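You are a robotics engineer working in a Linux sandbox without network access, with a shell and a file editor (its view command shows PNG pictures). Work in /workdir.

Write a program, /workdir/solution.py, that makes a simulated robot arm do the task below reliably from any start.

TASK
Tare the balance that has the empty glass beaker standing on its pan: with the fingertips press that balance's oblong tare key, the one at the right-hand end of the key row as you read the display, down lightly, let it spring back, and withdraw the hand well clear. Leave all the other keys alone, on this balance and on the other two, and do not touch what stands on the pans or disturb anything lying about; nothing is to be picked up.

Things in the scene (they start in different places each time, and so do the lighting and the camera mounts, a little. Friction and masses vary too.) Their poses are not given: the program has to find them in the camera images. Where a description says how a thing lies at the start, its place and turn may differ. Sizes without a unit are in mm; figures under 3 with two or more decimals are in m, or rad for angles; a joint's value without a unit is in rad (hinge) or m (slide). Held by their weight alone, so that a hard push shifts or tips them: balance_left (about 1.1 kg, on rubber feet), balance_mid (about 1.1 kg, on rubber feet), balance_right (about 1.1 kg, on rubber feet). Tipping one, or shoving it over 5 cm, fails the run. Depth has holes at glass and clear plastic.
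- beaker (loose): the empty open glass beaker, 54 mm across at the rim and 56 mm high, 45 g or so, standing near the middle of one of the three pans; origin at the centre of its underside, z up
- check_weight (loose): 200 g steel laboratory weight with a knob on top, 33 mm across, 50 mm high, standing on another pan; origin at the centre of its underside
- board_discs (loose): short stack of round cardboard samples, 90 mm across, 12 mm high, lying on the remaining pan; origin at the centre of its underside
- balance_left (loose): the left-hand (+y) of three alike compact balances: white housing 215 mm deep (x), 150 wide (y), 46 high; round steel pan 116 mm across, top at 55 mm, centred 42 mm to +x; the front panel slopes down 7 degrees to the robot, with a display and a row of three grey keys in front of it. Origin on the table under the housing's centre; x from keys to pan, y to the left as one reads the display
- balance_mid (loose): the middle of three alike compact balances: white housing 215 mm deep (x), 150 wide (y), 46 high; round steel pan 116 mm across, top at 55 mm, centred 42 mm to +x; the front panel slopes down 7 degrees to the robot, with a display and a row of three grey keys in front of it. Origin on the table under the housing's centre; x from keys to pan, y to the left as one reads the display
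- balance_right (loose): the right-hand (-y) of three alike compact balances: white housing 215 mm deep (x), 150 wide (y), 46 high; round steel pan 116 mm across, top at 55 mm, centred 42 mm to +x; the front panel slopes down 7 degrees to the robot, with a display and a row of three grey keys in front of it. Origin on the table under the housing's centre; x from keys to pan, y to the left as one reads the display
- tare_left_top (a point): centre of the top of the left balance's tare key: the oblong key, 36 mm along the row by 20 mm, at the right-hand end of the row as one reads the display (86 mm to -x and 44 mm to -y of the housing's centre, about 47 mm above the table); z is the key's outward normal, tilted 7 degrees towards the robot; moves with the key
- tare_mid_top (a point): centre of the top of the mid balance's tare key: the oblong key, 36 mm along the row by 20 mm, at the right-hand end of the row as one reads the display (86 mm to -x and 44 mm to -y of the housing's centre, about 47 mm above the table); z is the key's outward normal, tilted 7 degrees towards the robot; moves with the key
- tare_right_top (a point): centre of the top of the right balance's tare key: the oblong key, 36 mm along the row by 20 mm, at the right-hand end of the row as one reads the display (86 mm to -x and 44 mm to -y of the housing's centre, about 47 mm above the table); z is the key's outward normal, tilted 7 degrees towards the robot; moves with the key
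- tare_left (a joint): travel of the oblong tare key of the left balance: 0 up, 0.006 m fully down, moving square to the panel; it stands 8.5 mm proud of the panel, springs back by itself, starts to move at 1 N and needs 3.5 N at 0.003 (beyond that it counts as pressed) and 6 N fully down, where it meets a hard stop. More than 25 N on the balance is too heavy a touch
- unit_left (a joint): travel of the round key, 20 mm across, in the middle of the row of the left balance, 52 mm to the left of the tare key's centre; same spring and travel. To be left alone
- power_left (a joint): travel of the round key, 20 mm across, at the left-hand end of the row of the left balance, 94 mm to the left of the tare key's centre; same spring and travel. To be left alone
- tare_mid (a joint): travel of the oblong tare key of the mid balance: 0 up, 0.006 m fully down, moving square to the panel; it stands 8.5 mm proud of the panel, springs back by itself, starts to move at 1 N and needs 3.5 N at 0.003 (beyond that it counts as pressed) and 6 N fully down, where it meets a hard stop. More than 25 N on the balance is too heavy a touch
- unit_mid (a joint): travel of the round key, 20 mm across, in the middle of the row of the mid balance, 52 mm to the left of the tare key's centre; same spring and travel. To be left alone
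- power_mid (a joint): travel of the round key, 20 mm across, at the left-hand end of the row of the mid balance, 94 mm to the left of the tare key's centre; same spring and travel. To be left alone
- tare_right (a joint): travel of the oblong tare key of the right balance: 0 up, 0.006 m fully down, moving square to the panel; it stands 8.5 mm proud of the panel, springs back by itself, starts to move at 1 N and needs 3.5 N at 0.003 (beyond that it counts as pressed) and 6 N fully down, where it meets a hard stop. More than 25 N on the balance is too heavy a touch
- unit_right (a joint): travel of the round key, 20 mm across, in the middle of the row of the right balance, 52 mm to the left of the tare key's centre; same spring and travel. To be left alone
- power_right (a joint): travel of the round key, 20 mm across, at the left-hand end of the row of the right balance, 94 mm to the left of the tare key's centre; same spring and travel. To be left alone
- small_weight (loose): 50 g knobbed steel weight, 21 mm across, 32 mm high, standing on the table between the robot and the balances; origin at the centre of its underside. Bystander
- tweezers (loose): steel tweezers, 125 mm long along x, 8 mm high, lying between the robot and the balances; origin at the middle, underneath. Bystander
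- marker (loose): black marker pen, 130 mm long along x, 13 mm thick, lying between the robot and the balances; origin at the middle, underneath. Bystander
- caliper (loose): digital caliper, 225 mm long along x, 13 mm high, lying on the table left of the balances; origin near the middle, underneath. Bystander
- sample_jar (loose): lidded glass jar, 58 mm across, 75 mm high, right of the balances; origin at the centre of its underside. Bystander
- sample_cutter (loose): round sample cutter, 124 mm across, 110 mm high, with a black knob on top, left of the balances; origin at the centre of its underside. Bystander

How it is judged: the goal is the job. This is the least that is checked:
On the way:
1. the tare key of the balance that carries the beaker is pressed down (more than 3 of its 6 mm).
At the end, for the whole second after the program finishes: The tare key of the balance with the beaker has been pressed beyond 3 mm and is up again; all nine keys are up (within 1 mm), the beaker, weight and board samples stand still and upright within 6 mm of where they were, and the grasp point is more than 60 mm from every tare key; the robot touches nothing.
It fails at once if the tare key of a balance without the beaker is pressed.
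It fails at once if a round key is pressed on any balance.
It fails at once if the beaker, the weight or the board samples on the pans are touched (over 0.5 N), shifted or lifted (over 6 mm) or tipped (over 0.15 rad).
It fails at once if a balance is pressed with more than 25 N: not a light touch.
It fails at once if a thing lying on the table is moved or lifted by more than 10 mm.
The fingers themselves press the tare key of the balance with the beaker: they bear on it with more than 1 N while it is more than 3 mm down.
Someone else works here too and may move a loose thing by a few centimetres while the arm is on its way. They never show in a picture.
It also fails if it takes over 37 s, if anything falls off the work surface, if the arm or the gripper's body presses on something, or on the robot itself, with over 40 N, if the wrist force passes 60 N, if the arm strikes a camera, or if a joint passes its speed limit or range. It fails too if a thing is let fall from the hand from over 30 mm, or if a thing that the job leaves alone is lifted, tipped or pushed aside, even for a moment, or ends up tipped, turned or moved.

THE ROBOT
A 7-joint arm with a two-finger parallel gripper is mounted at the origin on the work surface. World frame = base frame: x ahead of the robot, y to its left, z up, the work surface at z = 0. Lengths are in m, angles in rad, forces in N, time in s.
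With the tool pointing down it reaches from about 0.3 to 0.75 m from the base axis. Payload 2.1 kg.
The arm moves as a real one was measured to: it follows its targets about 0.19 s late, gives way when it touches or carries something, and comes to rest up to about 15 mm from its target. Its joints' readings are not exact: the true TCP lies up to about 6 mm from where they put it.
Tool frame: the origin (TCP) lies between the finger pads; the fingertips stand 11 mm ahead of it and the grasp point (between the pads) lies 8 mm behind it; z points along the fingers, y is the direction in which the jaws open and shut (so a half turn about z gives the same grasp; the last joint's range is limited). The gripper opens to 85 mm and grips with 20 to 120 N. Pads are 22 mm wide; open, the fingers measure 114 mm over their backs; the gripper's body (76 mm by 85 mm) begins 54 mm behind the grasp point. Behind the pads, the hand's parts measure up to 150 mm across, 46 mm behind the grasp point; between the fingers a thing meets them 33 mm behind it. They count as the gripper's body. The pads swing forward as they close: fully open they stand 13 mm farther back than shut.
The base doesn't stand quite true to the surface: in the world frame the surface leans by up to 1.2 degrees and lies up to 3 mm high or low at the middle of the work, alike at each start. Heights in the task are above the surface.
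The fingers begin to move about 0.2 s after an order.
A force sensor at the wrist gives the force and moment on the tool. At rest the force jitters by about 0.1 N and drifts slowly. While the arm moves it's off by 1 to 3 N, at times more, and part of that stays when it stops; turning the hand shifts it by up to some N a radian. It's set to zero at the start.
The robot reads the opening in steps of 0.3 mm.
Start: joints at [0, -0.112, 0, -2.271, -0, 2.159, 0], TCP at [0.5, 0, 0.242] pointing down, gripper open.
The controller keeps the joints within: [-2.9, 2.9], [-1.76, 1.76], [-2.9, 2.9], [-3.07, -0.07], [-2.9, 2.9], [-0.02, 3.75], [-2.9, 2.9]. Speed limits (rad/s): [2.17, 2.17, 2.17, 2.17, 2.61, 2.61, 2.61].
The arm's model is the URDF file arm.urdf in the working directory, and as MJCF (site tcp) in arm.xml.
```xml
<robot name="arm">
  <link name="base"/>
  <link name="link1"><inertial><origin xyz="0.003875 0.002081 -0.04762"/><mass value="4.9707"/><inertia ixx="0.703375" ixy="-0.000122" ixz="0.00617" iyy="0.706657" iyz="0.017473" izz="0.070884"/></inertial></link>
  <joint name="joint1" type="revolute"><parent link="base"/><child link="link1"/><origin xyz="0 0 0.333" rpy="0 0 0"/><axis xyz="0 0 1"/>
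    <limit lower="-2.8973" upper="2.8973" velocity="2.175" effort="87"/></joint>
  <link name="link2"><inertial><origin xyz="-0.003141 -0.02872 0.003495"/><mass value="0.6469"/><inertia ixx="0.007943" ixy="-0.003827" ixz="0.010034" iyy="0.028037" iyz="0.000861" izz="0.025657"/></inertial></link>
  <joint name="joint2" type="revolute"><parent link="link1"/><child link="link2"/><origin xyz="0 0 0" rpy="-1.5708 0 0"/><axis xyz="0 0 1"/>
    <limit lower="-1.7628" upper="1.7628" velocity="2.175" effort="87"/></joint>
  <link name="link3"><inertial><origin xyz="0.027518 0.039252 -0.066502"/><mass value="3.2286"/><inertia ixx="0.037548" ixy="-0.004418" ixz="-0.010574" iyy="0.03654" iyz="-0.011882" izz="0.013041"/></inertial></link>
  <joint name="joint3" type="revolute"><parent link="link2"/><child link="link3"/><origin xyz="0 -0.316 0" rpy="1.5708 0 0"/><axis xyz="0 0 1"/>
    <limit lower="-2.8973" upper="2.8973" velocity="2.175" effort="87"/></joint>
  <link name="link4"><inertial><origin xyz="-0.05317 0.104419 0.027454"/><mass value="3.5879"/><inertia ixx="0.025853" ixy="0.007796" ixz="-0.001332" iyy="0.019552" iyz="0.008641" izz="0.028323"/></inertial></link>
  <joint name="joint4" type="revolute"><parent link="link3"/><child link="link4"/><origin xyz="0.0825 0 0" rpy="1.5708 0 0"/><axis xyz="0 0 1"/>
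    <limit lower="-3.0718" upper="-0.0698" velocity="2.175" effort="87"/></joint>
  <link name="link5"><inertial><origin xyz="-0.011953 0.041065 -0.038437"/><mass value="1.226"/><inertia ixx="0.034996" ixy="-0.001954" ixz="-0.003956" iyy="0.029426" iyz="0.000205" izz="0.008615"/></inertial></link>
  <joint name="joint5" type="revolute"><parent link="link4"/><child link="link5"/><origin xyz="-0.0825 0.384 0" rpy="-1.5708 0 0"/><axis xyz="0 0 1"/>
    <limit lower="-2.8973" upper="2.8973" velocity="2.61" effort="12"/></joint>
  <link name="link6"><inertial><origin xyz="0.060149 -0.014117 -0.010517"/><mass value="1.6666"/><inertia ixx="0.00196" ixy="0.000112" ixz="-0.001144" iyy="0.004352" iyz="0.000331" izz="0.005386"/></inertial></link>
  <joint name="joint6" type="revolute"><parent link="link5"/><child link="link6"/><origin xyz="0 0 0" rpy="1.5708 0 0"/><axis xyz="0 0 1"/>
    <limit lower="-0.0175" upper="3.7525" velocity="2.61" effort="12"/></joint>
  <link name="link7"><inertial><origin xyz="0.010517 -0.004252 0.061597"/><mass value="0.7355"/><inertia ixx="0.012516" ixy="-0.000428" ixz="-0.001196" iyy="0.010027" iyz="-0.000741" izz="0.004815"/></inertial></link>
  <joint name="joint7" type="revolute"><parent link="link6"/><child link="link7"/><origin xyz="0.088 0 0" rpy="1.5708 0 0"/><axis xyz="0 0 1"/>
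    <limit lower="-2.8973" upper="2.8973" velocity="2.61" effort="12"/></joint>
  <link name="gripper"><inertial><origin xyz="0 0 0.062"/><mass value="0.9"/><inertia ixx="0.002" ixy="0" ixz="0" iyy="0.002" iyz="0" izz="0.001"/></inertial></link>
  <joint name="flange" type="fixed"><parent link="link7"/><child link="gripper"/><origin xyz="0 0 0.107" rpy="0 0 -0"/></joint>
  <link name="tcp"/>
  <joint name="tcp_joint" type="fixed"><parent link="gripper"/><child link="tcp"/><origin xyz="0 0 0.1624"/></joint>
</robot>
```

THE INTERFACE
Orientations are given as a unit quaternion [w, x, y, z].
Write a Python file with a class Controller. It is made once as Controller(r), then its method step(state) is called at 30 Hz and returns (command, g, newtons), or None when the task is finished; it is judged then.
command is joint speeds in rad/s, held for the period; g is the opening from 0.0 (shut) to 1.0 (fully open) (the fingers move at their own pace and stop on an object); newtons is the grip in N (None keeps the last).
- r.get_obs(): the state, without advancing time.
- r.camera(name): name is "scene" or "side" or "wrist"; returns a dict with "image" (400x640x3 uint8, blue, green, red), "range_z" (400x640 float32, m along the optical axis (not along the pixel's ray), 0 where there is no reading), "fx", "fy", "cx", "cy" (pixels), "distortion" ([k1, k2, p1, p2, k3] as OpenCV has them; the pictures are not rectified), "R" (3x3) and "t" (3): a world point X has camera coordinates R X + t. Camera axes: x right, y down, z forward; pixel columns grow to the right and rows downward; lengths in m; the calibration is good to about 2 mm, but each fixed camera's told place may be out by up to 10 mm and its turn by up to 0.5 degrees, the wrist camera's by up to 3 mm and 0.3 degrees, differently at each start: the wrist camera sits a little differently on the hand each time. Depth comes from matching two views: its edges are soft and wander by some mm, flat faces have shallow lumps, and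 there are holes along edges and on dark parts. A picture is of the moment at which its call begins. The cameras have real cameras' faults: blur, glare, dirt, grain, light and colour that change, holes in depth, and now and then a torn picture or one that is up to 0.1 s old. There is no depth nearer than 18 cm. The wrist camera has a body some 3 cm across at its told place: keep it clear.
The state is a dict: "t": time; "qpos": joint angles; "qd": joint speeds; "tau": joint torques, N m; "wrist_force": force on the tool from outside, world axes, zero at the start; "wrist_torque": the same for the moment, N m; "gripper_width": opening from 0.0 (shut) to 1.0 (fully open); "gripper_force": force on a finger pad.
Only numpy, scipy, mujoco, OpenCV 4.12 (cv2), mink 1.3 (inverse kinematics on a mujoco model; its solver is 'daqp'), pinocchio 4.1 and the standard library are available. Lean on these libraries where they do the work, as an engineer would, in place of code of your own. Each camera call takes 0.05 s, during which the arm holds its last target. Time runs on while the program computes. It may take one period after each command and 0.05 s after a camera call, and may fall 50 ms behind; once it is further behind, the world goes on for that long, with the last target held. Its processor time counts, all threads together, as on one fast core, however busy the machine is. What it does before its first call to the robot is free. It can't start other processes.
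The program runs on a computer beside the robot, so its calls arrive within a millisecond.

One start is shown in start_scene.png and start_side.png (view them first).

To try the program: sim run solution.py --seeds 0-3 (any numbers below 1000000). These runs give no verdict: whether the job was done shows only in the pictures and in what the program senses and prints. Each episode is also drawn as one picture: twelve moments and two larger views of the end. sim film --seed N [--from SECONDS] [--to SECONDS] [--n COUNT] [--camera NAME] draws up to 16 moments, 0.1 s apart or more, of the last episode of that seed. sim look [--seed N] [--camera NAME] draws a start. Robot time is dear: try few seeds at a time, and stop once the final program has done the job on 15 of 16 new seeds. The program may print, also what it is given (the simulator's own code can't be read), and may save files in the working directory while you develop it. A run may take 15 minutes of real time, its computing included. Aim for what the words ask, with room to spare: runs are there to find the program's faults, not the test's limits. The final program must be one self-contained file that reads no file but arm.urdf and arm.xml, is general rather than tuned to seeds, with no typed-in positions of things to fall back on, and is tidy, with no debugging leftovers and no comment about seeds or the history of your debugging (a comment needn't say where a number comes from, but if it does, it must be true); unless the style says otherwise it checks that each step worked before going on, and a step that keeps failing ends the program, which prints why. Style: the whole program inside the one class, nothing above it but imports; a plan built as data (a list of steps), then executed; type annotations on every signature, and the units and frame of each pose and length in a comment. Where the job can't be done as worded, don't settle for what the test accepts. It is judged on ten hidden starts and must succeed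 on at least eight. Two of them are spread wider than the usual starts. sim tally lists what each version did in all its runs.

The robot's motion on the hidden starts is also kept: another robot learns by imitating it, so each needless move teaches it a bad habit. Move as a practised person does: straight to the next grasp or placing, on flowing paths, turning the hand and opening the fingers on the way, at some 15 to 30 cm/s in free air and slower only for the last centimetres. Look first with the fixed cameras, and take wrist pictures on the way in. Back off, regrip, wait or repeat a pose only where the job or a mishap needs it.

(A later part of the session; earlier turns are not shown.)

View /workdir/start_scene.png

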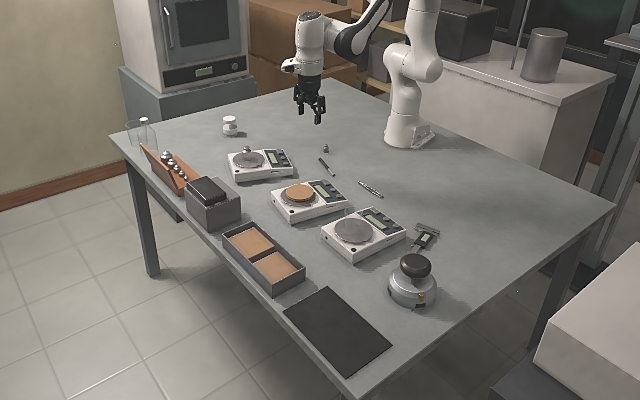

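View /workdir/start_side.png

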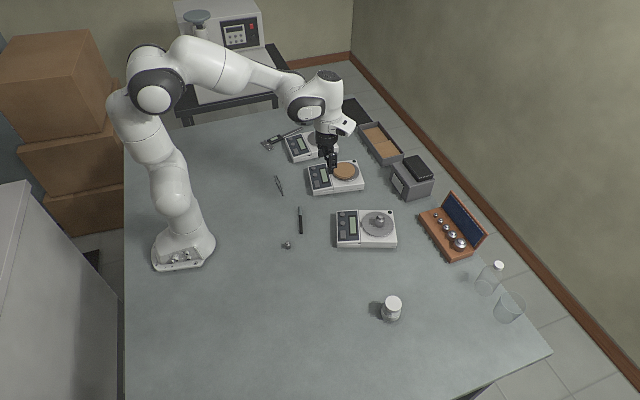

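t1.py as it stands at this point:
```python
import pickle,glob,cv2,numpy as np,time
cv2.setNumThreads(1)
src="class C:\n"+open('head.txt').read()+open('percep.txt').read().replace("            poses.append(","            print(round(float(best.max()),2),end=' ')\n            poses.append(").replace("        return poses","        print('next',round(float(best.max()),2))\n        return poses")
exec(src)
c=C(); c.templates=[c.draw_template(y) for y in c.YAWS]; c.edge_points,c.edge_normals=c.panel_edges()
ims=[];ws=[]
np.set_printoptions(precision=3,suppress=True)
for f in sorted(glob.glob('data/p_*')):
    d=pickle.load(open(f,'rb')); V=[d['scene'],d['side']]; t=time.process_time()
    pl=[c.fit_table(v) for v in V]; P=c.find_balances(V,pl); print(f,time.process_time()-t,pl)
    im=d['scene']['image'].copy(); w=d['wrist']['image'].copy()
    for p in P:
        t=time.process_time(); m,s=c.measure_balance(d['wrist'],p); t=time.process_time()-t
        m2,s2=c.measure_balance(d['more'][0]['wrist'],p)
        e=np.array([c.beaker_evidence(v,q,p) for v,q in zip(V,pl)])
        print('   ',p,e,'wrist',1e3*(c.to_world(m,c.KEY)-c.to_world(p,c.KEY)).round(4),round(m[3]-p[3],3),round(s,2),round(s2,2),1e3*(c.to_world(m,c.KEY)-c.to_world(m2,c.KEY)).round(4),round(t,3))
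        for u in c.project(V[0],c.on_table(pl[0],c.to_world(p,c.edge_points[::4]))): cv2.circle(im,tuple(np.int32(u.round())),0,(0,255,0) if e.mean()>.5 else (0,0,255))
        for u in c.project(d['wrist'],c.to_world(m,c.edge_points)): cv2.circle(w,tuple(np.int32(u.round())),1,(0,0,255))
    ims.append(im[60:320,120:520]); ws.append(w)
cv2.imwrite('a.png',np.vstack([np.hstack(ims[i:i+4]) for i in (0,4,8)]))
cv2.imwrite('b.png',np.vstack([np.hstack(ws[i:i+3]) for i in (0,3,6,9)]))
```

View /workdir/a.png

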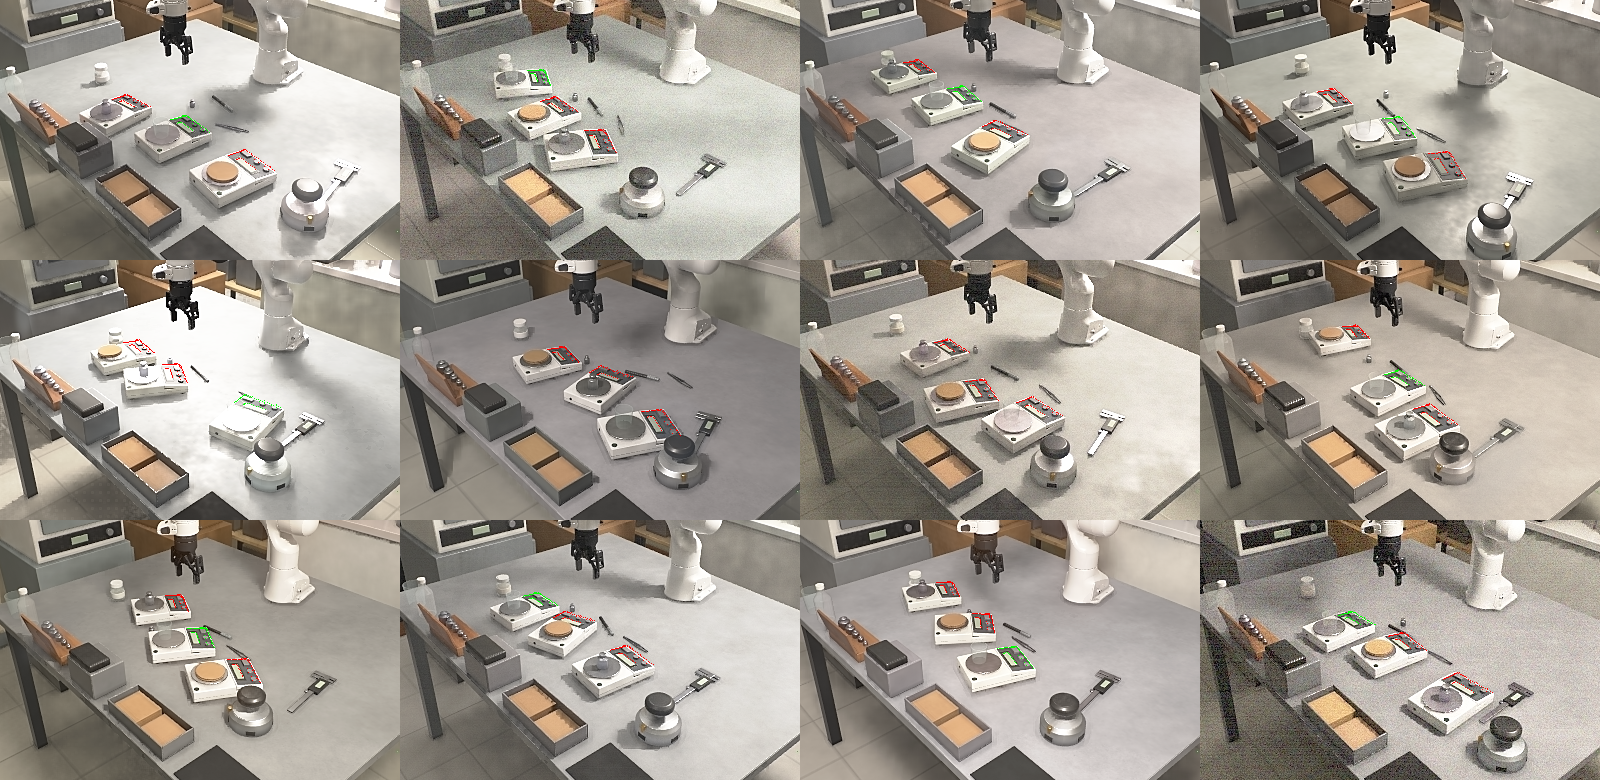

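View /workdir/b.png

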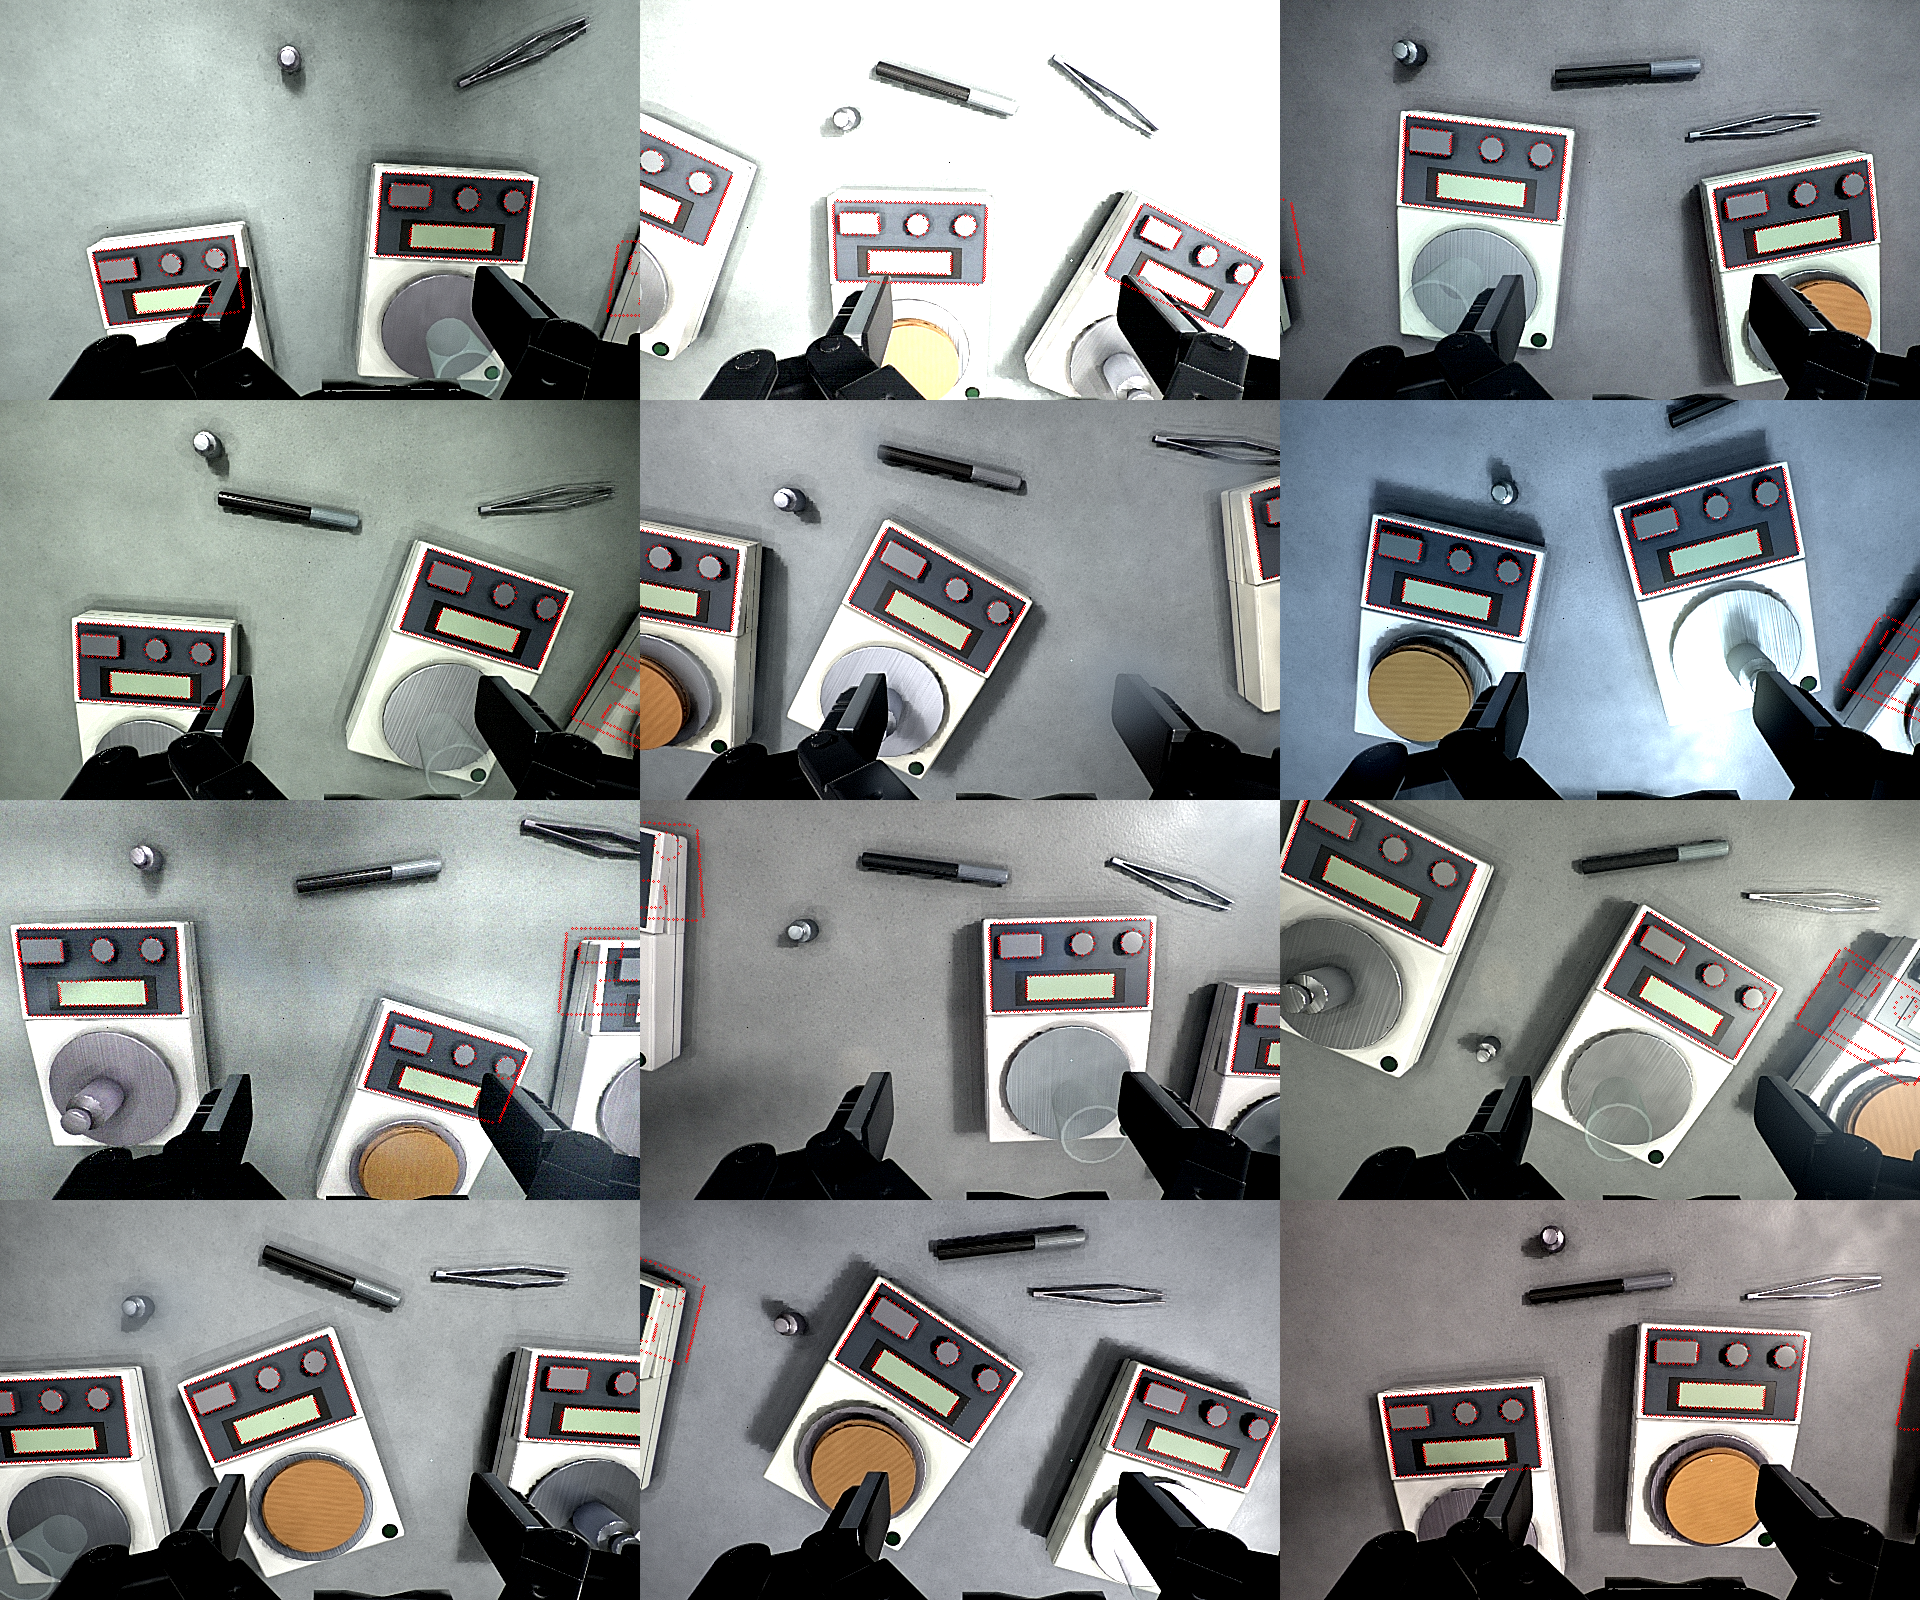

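```bash
cd /workdir; cat > build.py <<'E'
p=open('percep.txt').read()
a=p.index("    def find_balances"); b=p.index("    # ------------------------------------------------------------------ wrist camera")
p=p[:a]+'''    def match_everywhere(self, view: dict, plane: np.ndarray, cells: np.ndarray) -> np.ndarray:
        """Score of a balance for each turn and each of `cells` (m, world xy), from markings and height."""
        points = self.on_table(plane, cells + [0, 0, self.PANEL_HEIGHT])
        excess = self.surface(view, points)[..., 2] - points[..., 2]
        grey = self.sample(cv2.cvtColor(view["image"], cv2.COLOR_BGR2GRAY), self.project(view, points))
        edges = self.edge_field(grey) * ~(excess > 0.05)[..., None]
        raised = np.float32(~(excess < -0.025))
        return np.array([cv2.matchTemplate(edges, template, cv2.TM_CCORR)
                         * cv2.matchTemplate(raised, footprint, cv2.TM_CCORR)
                         for template, footprint in self.templates])

    def find_balances(self, views: list[dict], planes: list[np.ndarray]) -> list[np.ndarray]:
        """Up to three balances, each as one pose (z = 0) per view, since the views disagree a little."""
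        cells = self.grid(*self.SEARCH_AREA, self.CELL)
        rim = self.TEMPLATE_CELLS
        centres = cells[rim:-rim, rim:-rim, :2]
        scores = [self.match_everywhere(view, plane, cells) for view, plane in zip(views, planes)]
        slack = np.ones((5, 5), np.uint8)
        joint = np.mean([[cv2.dilate(layer, slack) for layer in score] for score in scores], axis=0)
        balances = []
        while len(balances) < 3 and joint.max() > self.MIN_MATCH:
            index, row, column = np.unravel_index(joint.argmax(), joint.shape)
            distance = np.linalg.norm(centres - centres[row, column], axis=2)
            near = (abs(self.YAWS - self.YAWS[index]) < 0.1)[:, None, None] & (distance < 0.02)
            peaks = [np.unravel_index((score * near).argmax(), score.shape) for score in scores]
            balances.append(np.array([np.r_[centres[i, j], 0.0, self.YAWS[k]] for k, i, j in peaks]))
            joint[:, distance < 0.9 * self.HOUSING[1]] = 0.0
        return balances

    def beaker_evidence(self, view: dict, plane: np.ndarray, pose: np.ndarray) -> tuple[float, float]:
        """How much the pan's load looks like the beaker, and how far this view can be trusted on it.

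        Glass leaves a hole in depth (near 1); the weight shows a solid body (below 0) and the
        cardboard is brown (near -1). The trust is slight where something tall hides the pan.
        """
        patch = self.grid(np.full(2, -0.018), np.full(2, 0.018), 0.003) + self.PAN
        heights = (0.012, 0.028, 0.044)  # m above the pan; the first is the top of the cardboard
        layers = [self.on_table(plane, self.to_world(pose, patch + [0, 0, height])) for height in heights]
        points = np.vstack(layers)
        holes = self.sample(view["range_z"], self.project(view, points), cv2.INTER_NEAREST) == 0
        rise = self.surface(view, points)[..., 2] - (layers[0][..., 2].mean() - heights[0])
        solid, hidden = (rise > 0.02) & (rise < 0.07), rise >= 0.07
        blue, _, red = np.moveaxis(self.sample(view["image"], self.project(view, layers[0])), 2, 0)
        brown = red - blue > 0.22 * red + 5
        return float(holes.mean() - solid.mean() - brown.mean()), float(max(0.02, 1 - 5 * hidden.mean()))

'''+p[b:]
top='''import itertools
from collections import deque
from typing import Any, Generator, Iterator, Optional

import cv2
import mink
import mujoco
import numpy as np
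from scipy.spatial.transform import Rotation


class Controller:
    """Presses the tare key of the balance that carries the glass beaker.

    The fixed cameras find the balances and the beaker, the wrist camera follows the chosen
    balance's panel on the way in, and the wrist force governs the press.

    Lengths are in m, angles in rad, forces in N, times in s. Frames:
      world    the robot's base: x ahead, y to the left, z up
      balance  origin on the table under the housing's centre, x from keys to pan, z up
      key      origin at the centre of the tare key's top, z its outward normal, y along the key row
      tool     origin at the TCP, z along the fingers
    A balance's "pose" is (x, y, z, yaw) of its frame in the world frame (m, rad).
    """

'''
consts='''    MIN_BEAKER_LEAD = 0.25  # least lead in evidence of the beaker's pan over the other pans
    MIN_SUPPORT = 0.38  # least share of the panel's outline that a wrist picture must confirm
    PICTURE_EVERY = 4  # control periods between wrist pictures

    # Moving.
    PERIOD = 1 / 30  # s
    LAG = 0.19  # s, of the arm behind its target
    TIP = 0.011  # m, tool z of the shut fingertips
    TRAVEL_SPEED = 0.30  # m/s
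    PRESS_SPEED = 0.02  # m/s
    ACCELERATION = 1.0  # m/s^2
    BRAKING = 0.35  # m/s^2
    TURN_SPEED = 1.0  # rad/s
    JOINT_SPEED = 1.5  # rad/s
    STANDOFF = 0.010  # m, key z at which the press begins
    CLEAR = np.array([-0.01, 0.0, 0.12])  # m, key frame: where the fingertips withdraw to

    # Pressing.
    PRESS_FORCE = 6.0  # N, with the key fully down
    DEEPEST = -0.014  # m, key z beyond which the fingertips have missed the key

    def __init__(self, r: Any) -> None:
        cv2.setNumThreads(1)
        self.robot = r
        self.templates = [self.draw_template(yaw) for yaw in self.YAWS]
        self.edge_points, self.edge_normals = self.panel_edges()

        model = mujoco.MjModel.from_xml_path("arm.xml")
        self.commanded, self.measured = mink.Configuration(model), mink.Configuration(model)
        self.tool_task = mink.FrameTask("tcp", "site", position_cost=1.0, orientation_cost=0.5)
        self.posture_task = mink.PostureTask(model, cost=0.003)

        self.state: dict = {}
        self.tip = np.zeros(3)  # m, world: the fingertips as the joints read
        self.aim = np.zeros(3)  # m, world: where the fingertips are meant to be
        self.velocity = np.zeros(3)  # m/s, world: of the aim
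        self.attitude = np.eye(3)  # world: the tool's intended rotation
        self.spin = np.zeros(3)  # rad/s, world: of the attitude
        self.trim = np.zeros(3)  # m, world: added to the aim to cancel the arm's standing error
        self.trail: deque = deque(maxlen=20)  # recent (time, *aim)
        self.opening = 1.0
        self.balance = np.zeros(4)  # pose of the balance with the beaker
        self.sightings: deque = deque(maxlen=3)  # recent (time, *pose) from the wrist camera

        # Each step returns None, or why it failed; the plan then resumes at "retry_from".
        plan = [
            {"name": "find", "action": self.find_beaker, "tries": 6, "retry_from": "find"},
            {"name": "approach", "action": self.approach, "tries": 3, "retry_from": "approach"},
            {"name": "press", "action": self.press, "tries": 3, "retry_from": "approach"},
            {"name": "release", "action": self.release, "tries": 2, "retry_from": "approach"},
            {"name": "withdraw", "action": self.withdraw, "tries": 2, "retry_from": "withdraw"},
        ]
        self.commands = self.execute(plan)

    def step(self, state: dict) -> Optional[tuple[np.ndarray, float, float]]:
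        """Joint speeds (rad/s), opening and grip (N) for this period, or None when finished."""
        self.state = state
        self.measured.update(np.asarray(state["qpos"]))
        self.tip = self.measured.get_transform_frame_to_world("tcp", "site").apply(np.array([0, 0, self.TIP]))
        speeds = next(self.commands, None)
        return None if speeds is None else (speeds, self.opening, 20.0)

    def execute(self, plan: list[dict]) -> Iterator[np.ndarray]:
        """Run the plan, yielding joint speeds (rad/s); after a failure the hand first rises clear."""
        self.commanded.update(self.measured.q)
        self.posture_task.set_target(self.measured.q)
        self.aim = self.tip.copy()
        self.attitude = self.measured.get_transform_frame_to_world("tcp", "site").rotation().as_matrix()
        names = [step["name"] for step in plan]
        failures = [0] * len(plan)
        index = 0
        while index < len(plan):
            step = plan[index]
            fault = yield from step["action"]()
            if fault is None:
                index += 1
                continue
            print(f"{step['name']} failed: {fault}")
            if step["name"] != "find":
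                yield from self.withdraw()
            failures[index] += 1
            if failures[index] == step["tries"]:
                print(f"Giving up: {step['name']} failed {step['tries']} times.")
                return
            index = names.index(step["retry_from"])
        print("The balance with the beaker is tared.")

    # ------------------------------------------------------------------ steps

    def find_beaker(self) -> Generator[np.ndarray, None, Optional[str]]:
        """Choose the balance with the beaker from the two fixed cameras."""
        views = [self.robot.camera(name) for name in ("scene", "side")]
        planes = [self.fit_table(view) for view in views]
        balances = self.find_balances(views, planes)
        evidence = []
        for poses in balances:
            values, trust = zip(*map(self.beaker_evidence, views, planes, poses))
            evidence.append(np.average(values, weights=trust))
        yield np.zeros(7)
        ranked = sorted(evidence + [0.4] * (3 - len(evidence)))  # an unseen pan counts as a doubtful one
        if not evidence or max(evidence) - ranked[1] < self.MIN_BEAKER_LEAD:
            return f"no pan clearly carries the beaker (evidence per balance found: {np.round(evidence, 2)})"
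        self.balance = balances[int(np.argmax(evidence))].mean(axis=0)
        return None

    def approach(self) -> Generator[np.ndarray, None, Optional[str]]:
        """Sweep down onto the key's normal, shutting the fingers and watching the balance on the way."""
        self.opening = 0.0
        deadline = self.state["t"] + 6.0
        for period in itertools.count():
            if period % self.PICTURE_EVERY == 0:
                self.track_balance()
            aim, tip = self.in_key_frame(self.aim), self.in_key_frame(self.tip)
            sure = self.balance_confirmed()
            if sure and aim[2] < self.STANDOFF + 0.002 and np.linalg.norm(tip[:2]) < 0.003:
                return None
            if self.state["t"] > deadline:
                return "the hand did not settle over the key" if sure else "the wrist camera does not see the panel"
            # The goal (m, key z) stays high while the hand is off the normal or the key's place is in doubt.
            height = self.STANDOFF + np.clip(2 * (np.linalg.norm(aim[:2]) - 0.003), 0.0, 0.03) if sure else 0.06
            way = np.array([0.0, 0.0, height]) - aim
            heading = way * [2.5, 2.5, 1.0]
            heading /= max(np.linalg.norm(heading), 1e-9)
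            yield self.drive(heading * self.speed_for(np.linalg.norm(way)))

    def press(self) -> Generator[np.ndarray, None, Optional[str]]:
        """Push along the key's normal until its spring is fully loaded."""
        self.unloaded = np.array(self.state["wrist_force"])
        deadline = self.state["t"] + 4.0
        while self.load() < self.PRESS_FORCE:
            if self.in_key_frame(self.tip)[2] < self.DEEPEST or self.state["t"] > deadline:
                return "the fingertips met no key"
            yield self.drive(np.array([0.0, 0.0, -self.PRESS_SPEED]), touching=True)
        return None

    def release(self) -> Generator[np.ndarray, None, Optional[str]]:
        deadline = self.state["t"] + 2.0
        while self.in_key_frame(self.tip)[2] < 0.002:
            yield self.drive(np.array([0.0, 0.0, 0.05]), touching=True)
        return None

    def withdraw(self) -> Generator[np.ndarray, None, Optional[str]]:
        """Lift the hand well clear of the keys and bring it to rest."""
        deadline = self.state["t"] + 3.0
        while self.state["t"] < deadline:
            way = self.CLEAR - self.in_key_frame(self.aim)
            distance = np.linalg.norm(way)
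            if distance < 0.001 and self.in_key_frame(self.tip)[2] > self.CLEAR[2] - 0.02:
                return None
            yield self.drive(way / max(distance, 1e-9) * self.speed_for(distance), touching=True)
        return "the hand did not rise clear"

    # ------------------------------------------------------------------ arm

    def key_axes(self) -> np.ndarray:
        """Rotation of the key frame in the world frame."""
        return Rotation.from_euler("ZY", [self.balance[3], -self.SLOPE]).as_matrix()

    def in_key_frame(self, point: np.ndarray) -> np.ndarray:
        """A world point (m) in the key frame (m)."""
        return (point - self.to_world(self.balance, self.KEY)) @ self.key_axes()

    def load(self) -> float:
        """Force (N) on the fingers along the key's outward normal."""
        return float((self.state["wrist_force"] - self.unloaded) @ self.key_axes()[:, 2])

    def speed_for(self, distance: float) -> float:
        """Speed (m/s) that comes smoothly to rest in `distance` (m)."""
        return min(self.TRAVEL_SPEED, np.sqrt(2 * self.BRAKING * distance), 10.0 * distance)

    @staticmethod
    def capped(vector: np.ndarray, length: float) -> np.ndarray:
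        """`vector`, shortened to `length` (in the same unit) if it is longer."""
        return vector * (length / max(np.linalg.norm(vector), length))

    def drive(self, velocity: np.ndarray, touching: bool = False) -> np.ndarray:
        """Joint speeds (rad/s) that move the fingertips at `velocity` (m/s, key frame) and square the hand to the key."""
        axes = self.key_axes()
        self.velocity += self.capped(axes @ velocity - self.velocity, self.ACCELERATION * self.PERIOD)
        self.aim = self.aim + self.velocity * self.PERIOD
        squared = axes @ np.diag([1.0, -1.0, -1.0])
        spin = self.capped(4.0 * Rotation.from_matrix(squared @ self.attitude.T).as_rotvec(), self.TURN_SPEED)
        self.spin += self.capped(spin - self.spin, 4.0 * self.PERIOD)
        self.attitude = Rotation.from_rotvec(self.spin * self.PERIOD).as_matrix() @ self.attitude

        self.trail.append(np.r_[self.state["t"] + self.PERIOD, self.aim])
        times, *path = np.transpose(self.trail)
        error = np.array([np.interp(self.state["t"] - self.LAG, times, axis) for axis in path]) - self.tip
        if not touching and np.linalg.norm(self.velocity) < 0.2:
            self.trim = self.capped(self.trim + 2.0 * self.PERIOD * error, 0.025)

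        tcp = self.aim + self.trim - self.TIP * self.attitude[:, 2]  # m, world
        self.tool_task.set_target(mink.SE3.from_rotation_and_translation(mink.SO3.from_matrix(self.attitude), tcp))
        speeds = mink.solve_ik(self.commanded, [self.tool_task, self.posture_task], self.PERIOD, "daqp", damping=1e-4)
        speeds *= self.JOINT_SPEED / max(abs(speeds).max(), self.JOINT_SPEED)
        self.commanded.integrate_inplace(speeds, self.PERIOD)
        return speeds

'''
tail='''
    def track_balance(self) -> None:
        """Take a wrist picture and update the balance's pose; the median outvotes a stale or torn picture."""
        pose, support = self.measure_balance(self.robot.camera("wrist"), self.balance)
        if support > self.MIN_SUPPORT:
            self.sightings.append(np.r_[self.state["t"], pose])
            self.balance = np.median(self.sightings, axis=0)[1:]

    def balance_confirmed(self) -> bool:
        """Whether a fresh wrist picture puts the key where it is taken to be."""
        if len(self.sightings) < 3 or self.state["t"] - self.sightings[-1][0] > 0.7:
            return False
        gap = self.to_world(self.sightings[-1][1:], self.KEY) - self.to_world(self.balance, self.KEY)
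        return bool(np.linalg.norm(gap[:2]) < 0.005)
'''
open('solution.py','w').write(top+open('head.txt').read().replace("MIN_MATCH = 0.2","MIN_MATCH = 0.2")+consts+p+tail)
E
python build.py
cat > mk.sh <<'E'
cp solution.py dbg.py
cat >> dbg.py <<'X'

import pickle
Base=Controller
class Rec:
    def __init__(s,r,c): s.r=r; s.c=c
    def camera(s,n):
        v=s.r.camera(n); s.c.pics.append((s.c.state['t'],n,v,s.c.balance.copy())); return v
    def get_obs(s): return s.r.get_obs()
class Controller(Base):
    def __init__(s,r):
        s.pics=[]; s.log=[]; s.meas=[]; Base.__init__(s,Rec(r,s))
    def measure_balance(s,v,g):
        o=Base.measure_balance(s,v,g); s.meas.append((s.state['t'],*o,s.tip.copy())); return o
    def step(s,st):
        o=Base.step(s,st)
        g=s.commands.gi_yieldfrom
        s.log.append(dict(st=st,tip=s.tip.copy(),aim=s.aim.copy(),trim=s.trim.copy(),bal=s.balance.copy(),qc=s.commanded.q,ph=g.__name__ if g else '',o=o))
        if o is None:
            n='data/r_%d.pkl'%int(abs(s.pics[0][2]['t'][0])*1e6); print(n,st['t'])
            pickle.dump((s.pics,s.log,s.meas),open(n,'wb'))
        return o
X
E
cat > t2.py <<'E'
import pickle,glob,cv2,numpy as np,time
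src=open('solution.py').read().replace("            balances.append(","            print(round(float(joint.max()),2),end=' ')\n            balances.append(").replace("        return balances","        print('next',round(float(joint.max()),2),end=' ')\n        return balances")
exec(src); c=Controller(None)
np.set_printoptions(precision=2,suppress=True,linewidth=200)
for f in sorted(glob.glob('data/[pr]_*')):
    d=pickle.load(open(f,'rb')); V=[d['scene'],d['side']] if 'p_' in f else [d[0][0][2],d[0][1][2]]; t=time.process_time()
    pl=[c.fit_table(v) for v in V]; P=c.find_balances(V,pl); t=time.process_time()-t
    E=[np.array(list(map(c.beaker_evidence,V,pl,p))) for p in P]; A=[np.average(e[:,0],weights=e[:,1]) for e in E]; o=np.argsort(A)[::-1]
    print(f[5:-4],round(t,2),np.array(A)[o],*[E[i].ravel() for i in o[:2]])
E
OPENBLAS_NUM_THREADS=1 python t2.py; sh mk.sh; sim run dbg.py --seeds 0-1
```

```text
0.53 0.51 0.47 next 0.13 p_326731 0.25 [ 0.98 -0.38 -0.95] [0.97 1.   0.98 1.  ] [-0.24  1.   -0.52  1.  ]
0.53 0.48 0.47 next 0.11 p_340021 0.24 [ 0.95 -0.26 -0.96] [1.  1.  0.9 1. ] [-0.19  1.   -0.33  1.  ]
0.57 0.52 0.5 next 0.09 p_341877 0.24 [ 0.99 -0.42 -0.9 ] [0.99 1.   0.99 1.  ] [-0.26  1.   -0.58  1.  ]
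0.55 0.47 0.46 next 0.13 p_348320 0.24 [ 0.81 -0.2  -0.92] [0.82 1.   0.8  1.  ] [-0.03  1.   -0.37  1.  ]
0.52 0.5 0.49 next 0.11 p_353288 0.24 [ 0.81 -0.29 -0.81] [0.88 1.   0.75 0.96] [-0.17  1.   -0.41  1.  ]
0.53 0.52 0.47 next 0.13 p_353407 0.24 [ 0.93 -0.33 -0.94] [0.95 1.   0.   0.02] [-0.34  1.    0.15  0.02]
0.53 0.49 0.48 next 0.1 p_354385 0.24 [ 0.9  -0.25 -0.91] [0.92 1.   0.03 0.02] [-0.12  1.   -0.38  1.  ]
0.56 0.48 0.39 next 0.11 p_358827 0.24 [ 0.9  -0.3  -0.93] [0.95 1.   0.85 1.  ] [-0.32  1.    0.43  0.02]
0.46 0.39 0.36 next 0.1 p_361528 0.24 [ 0.91 -0.19 -0.9 ] [0.88 1.   0.94 1.  ] [ 0.06  1.   -0.44  1.  ]
0.52 0.5 0.44 next 0.09 p_363089 0.23 [ 0.96 -0.41 -0.96] [0.96 1.   0.96 1.  ] [-0.42  1.    0.21  0.02]
0.54 0.48 0.44 next 0.12 p_370566 0.24 [ 0.87 -0.13 -0.91] [0.86 1.   0.89 1.  ] [ 0.12  1.   -0.37  1.  ]
0.54 0.52 0.52 next 0.12 p_384252 0.24 [ 0.98 -0.44 -0.96] [0.98 1.   0.97 1.  ] [-0.46  1.    0.34  0.02]
seed 0: ran (7.46 s, 0.28 s of it while the program computed)
  peaks (forces smoothed over 0.04 s; joint_speed as a share of its limit): {'wrist_N': 12.09, 'joint_speed': 0.22}
  printed:
    The balance with the beaker is tared.
    data/r_340021.pkl 6.1583
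seed 1: ran (6.82 s, 0.27 s of it while the program computed)
  peaks (forces smoothed over 0.04 s; joint_speed as a share of its limit): {'wrist_N': 12.34, 'joint_speed': 0.26}
  printed:
    The balance with the beaker is tared.
    data/r_341877.pkl 5.5167
seed 0 drawn, picture: /workdir/pics/film_14_0.png
seed 1 drawn, picture: /workdir/pics/film_14_1.png
2 run
```

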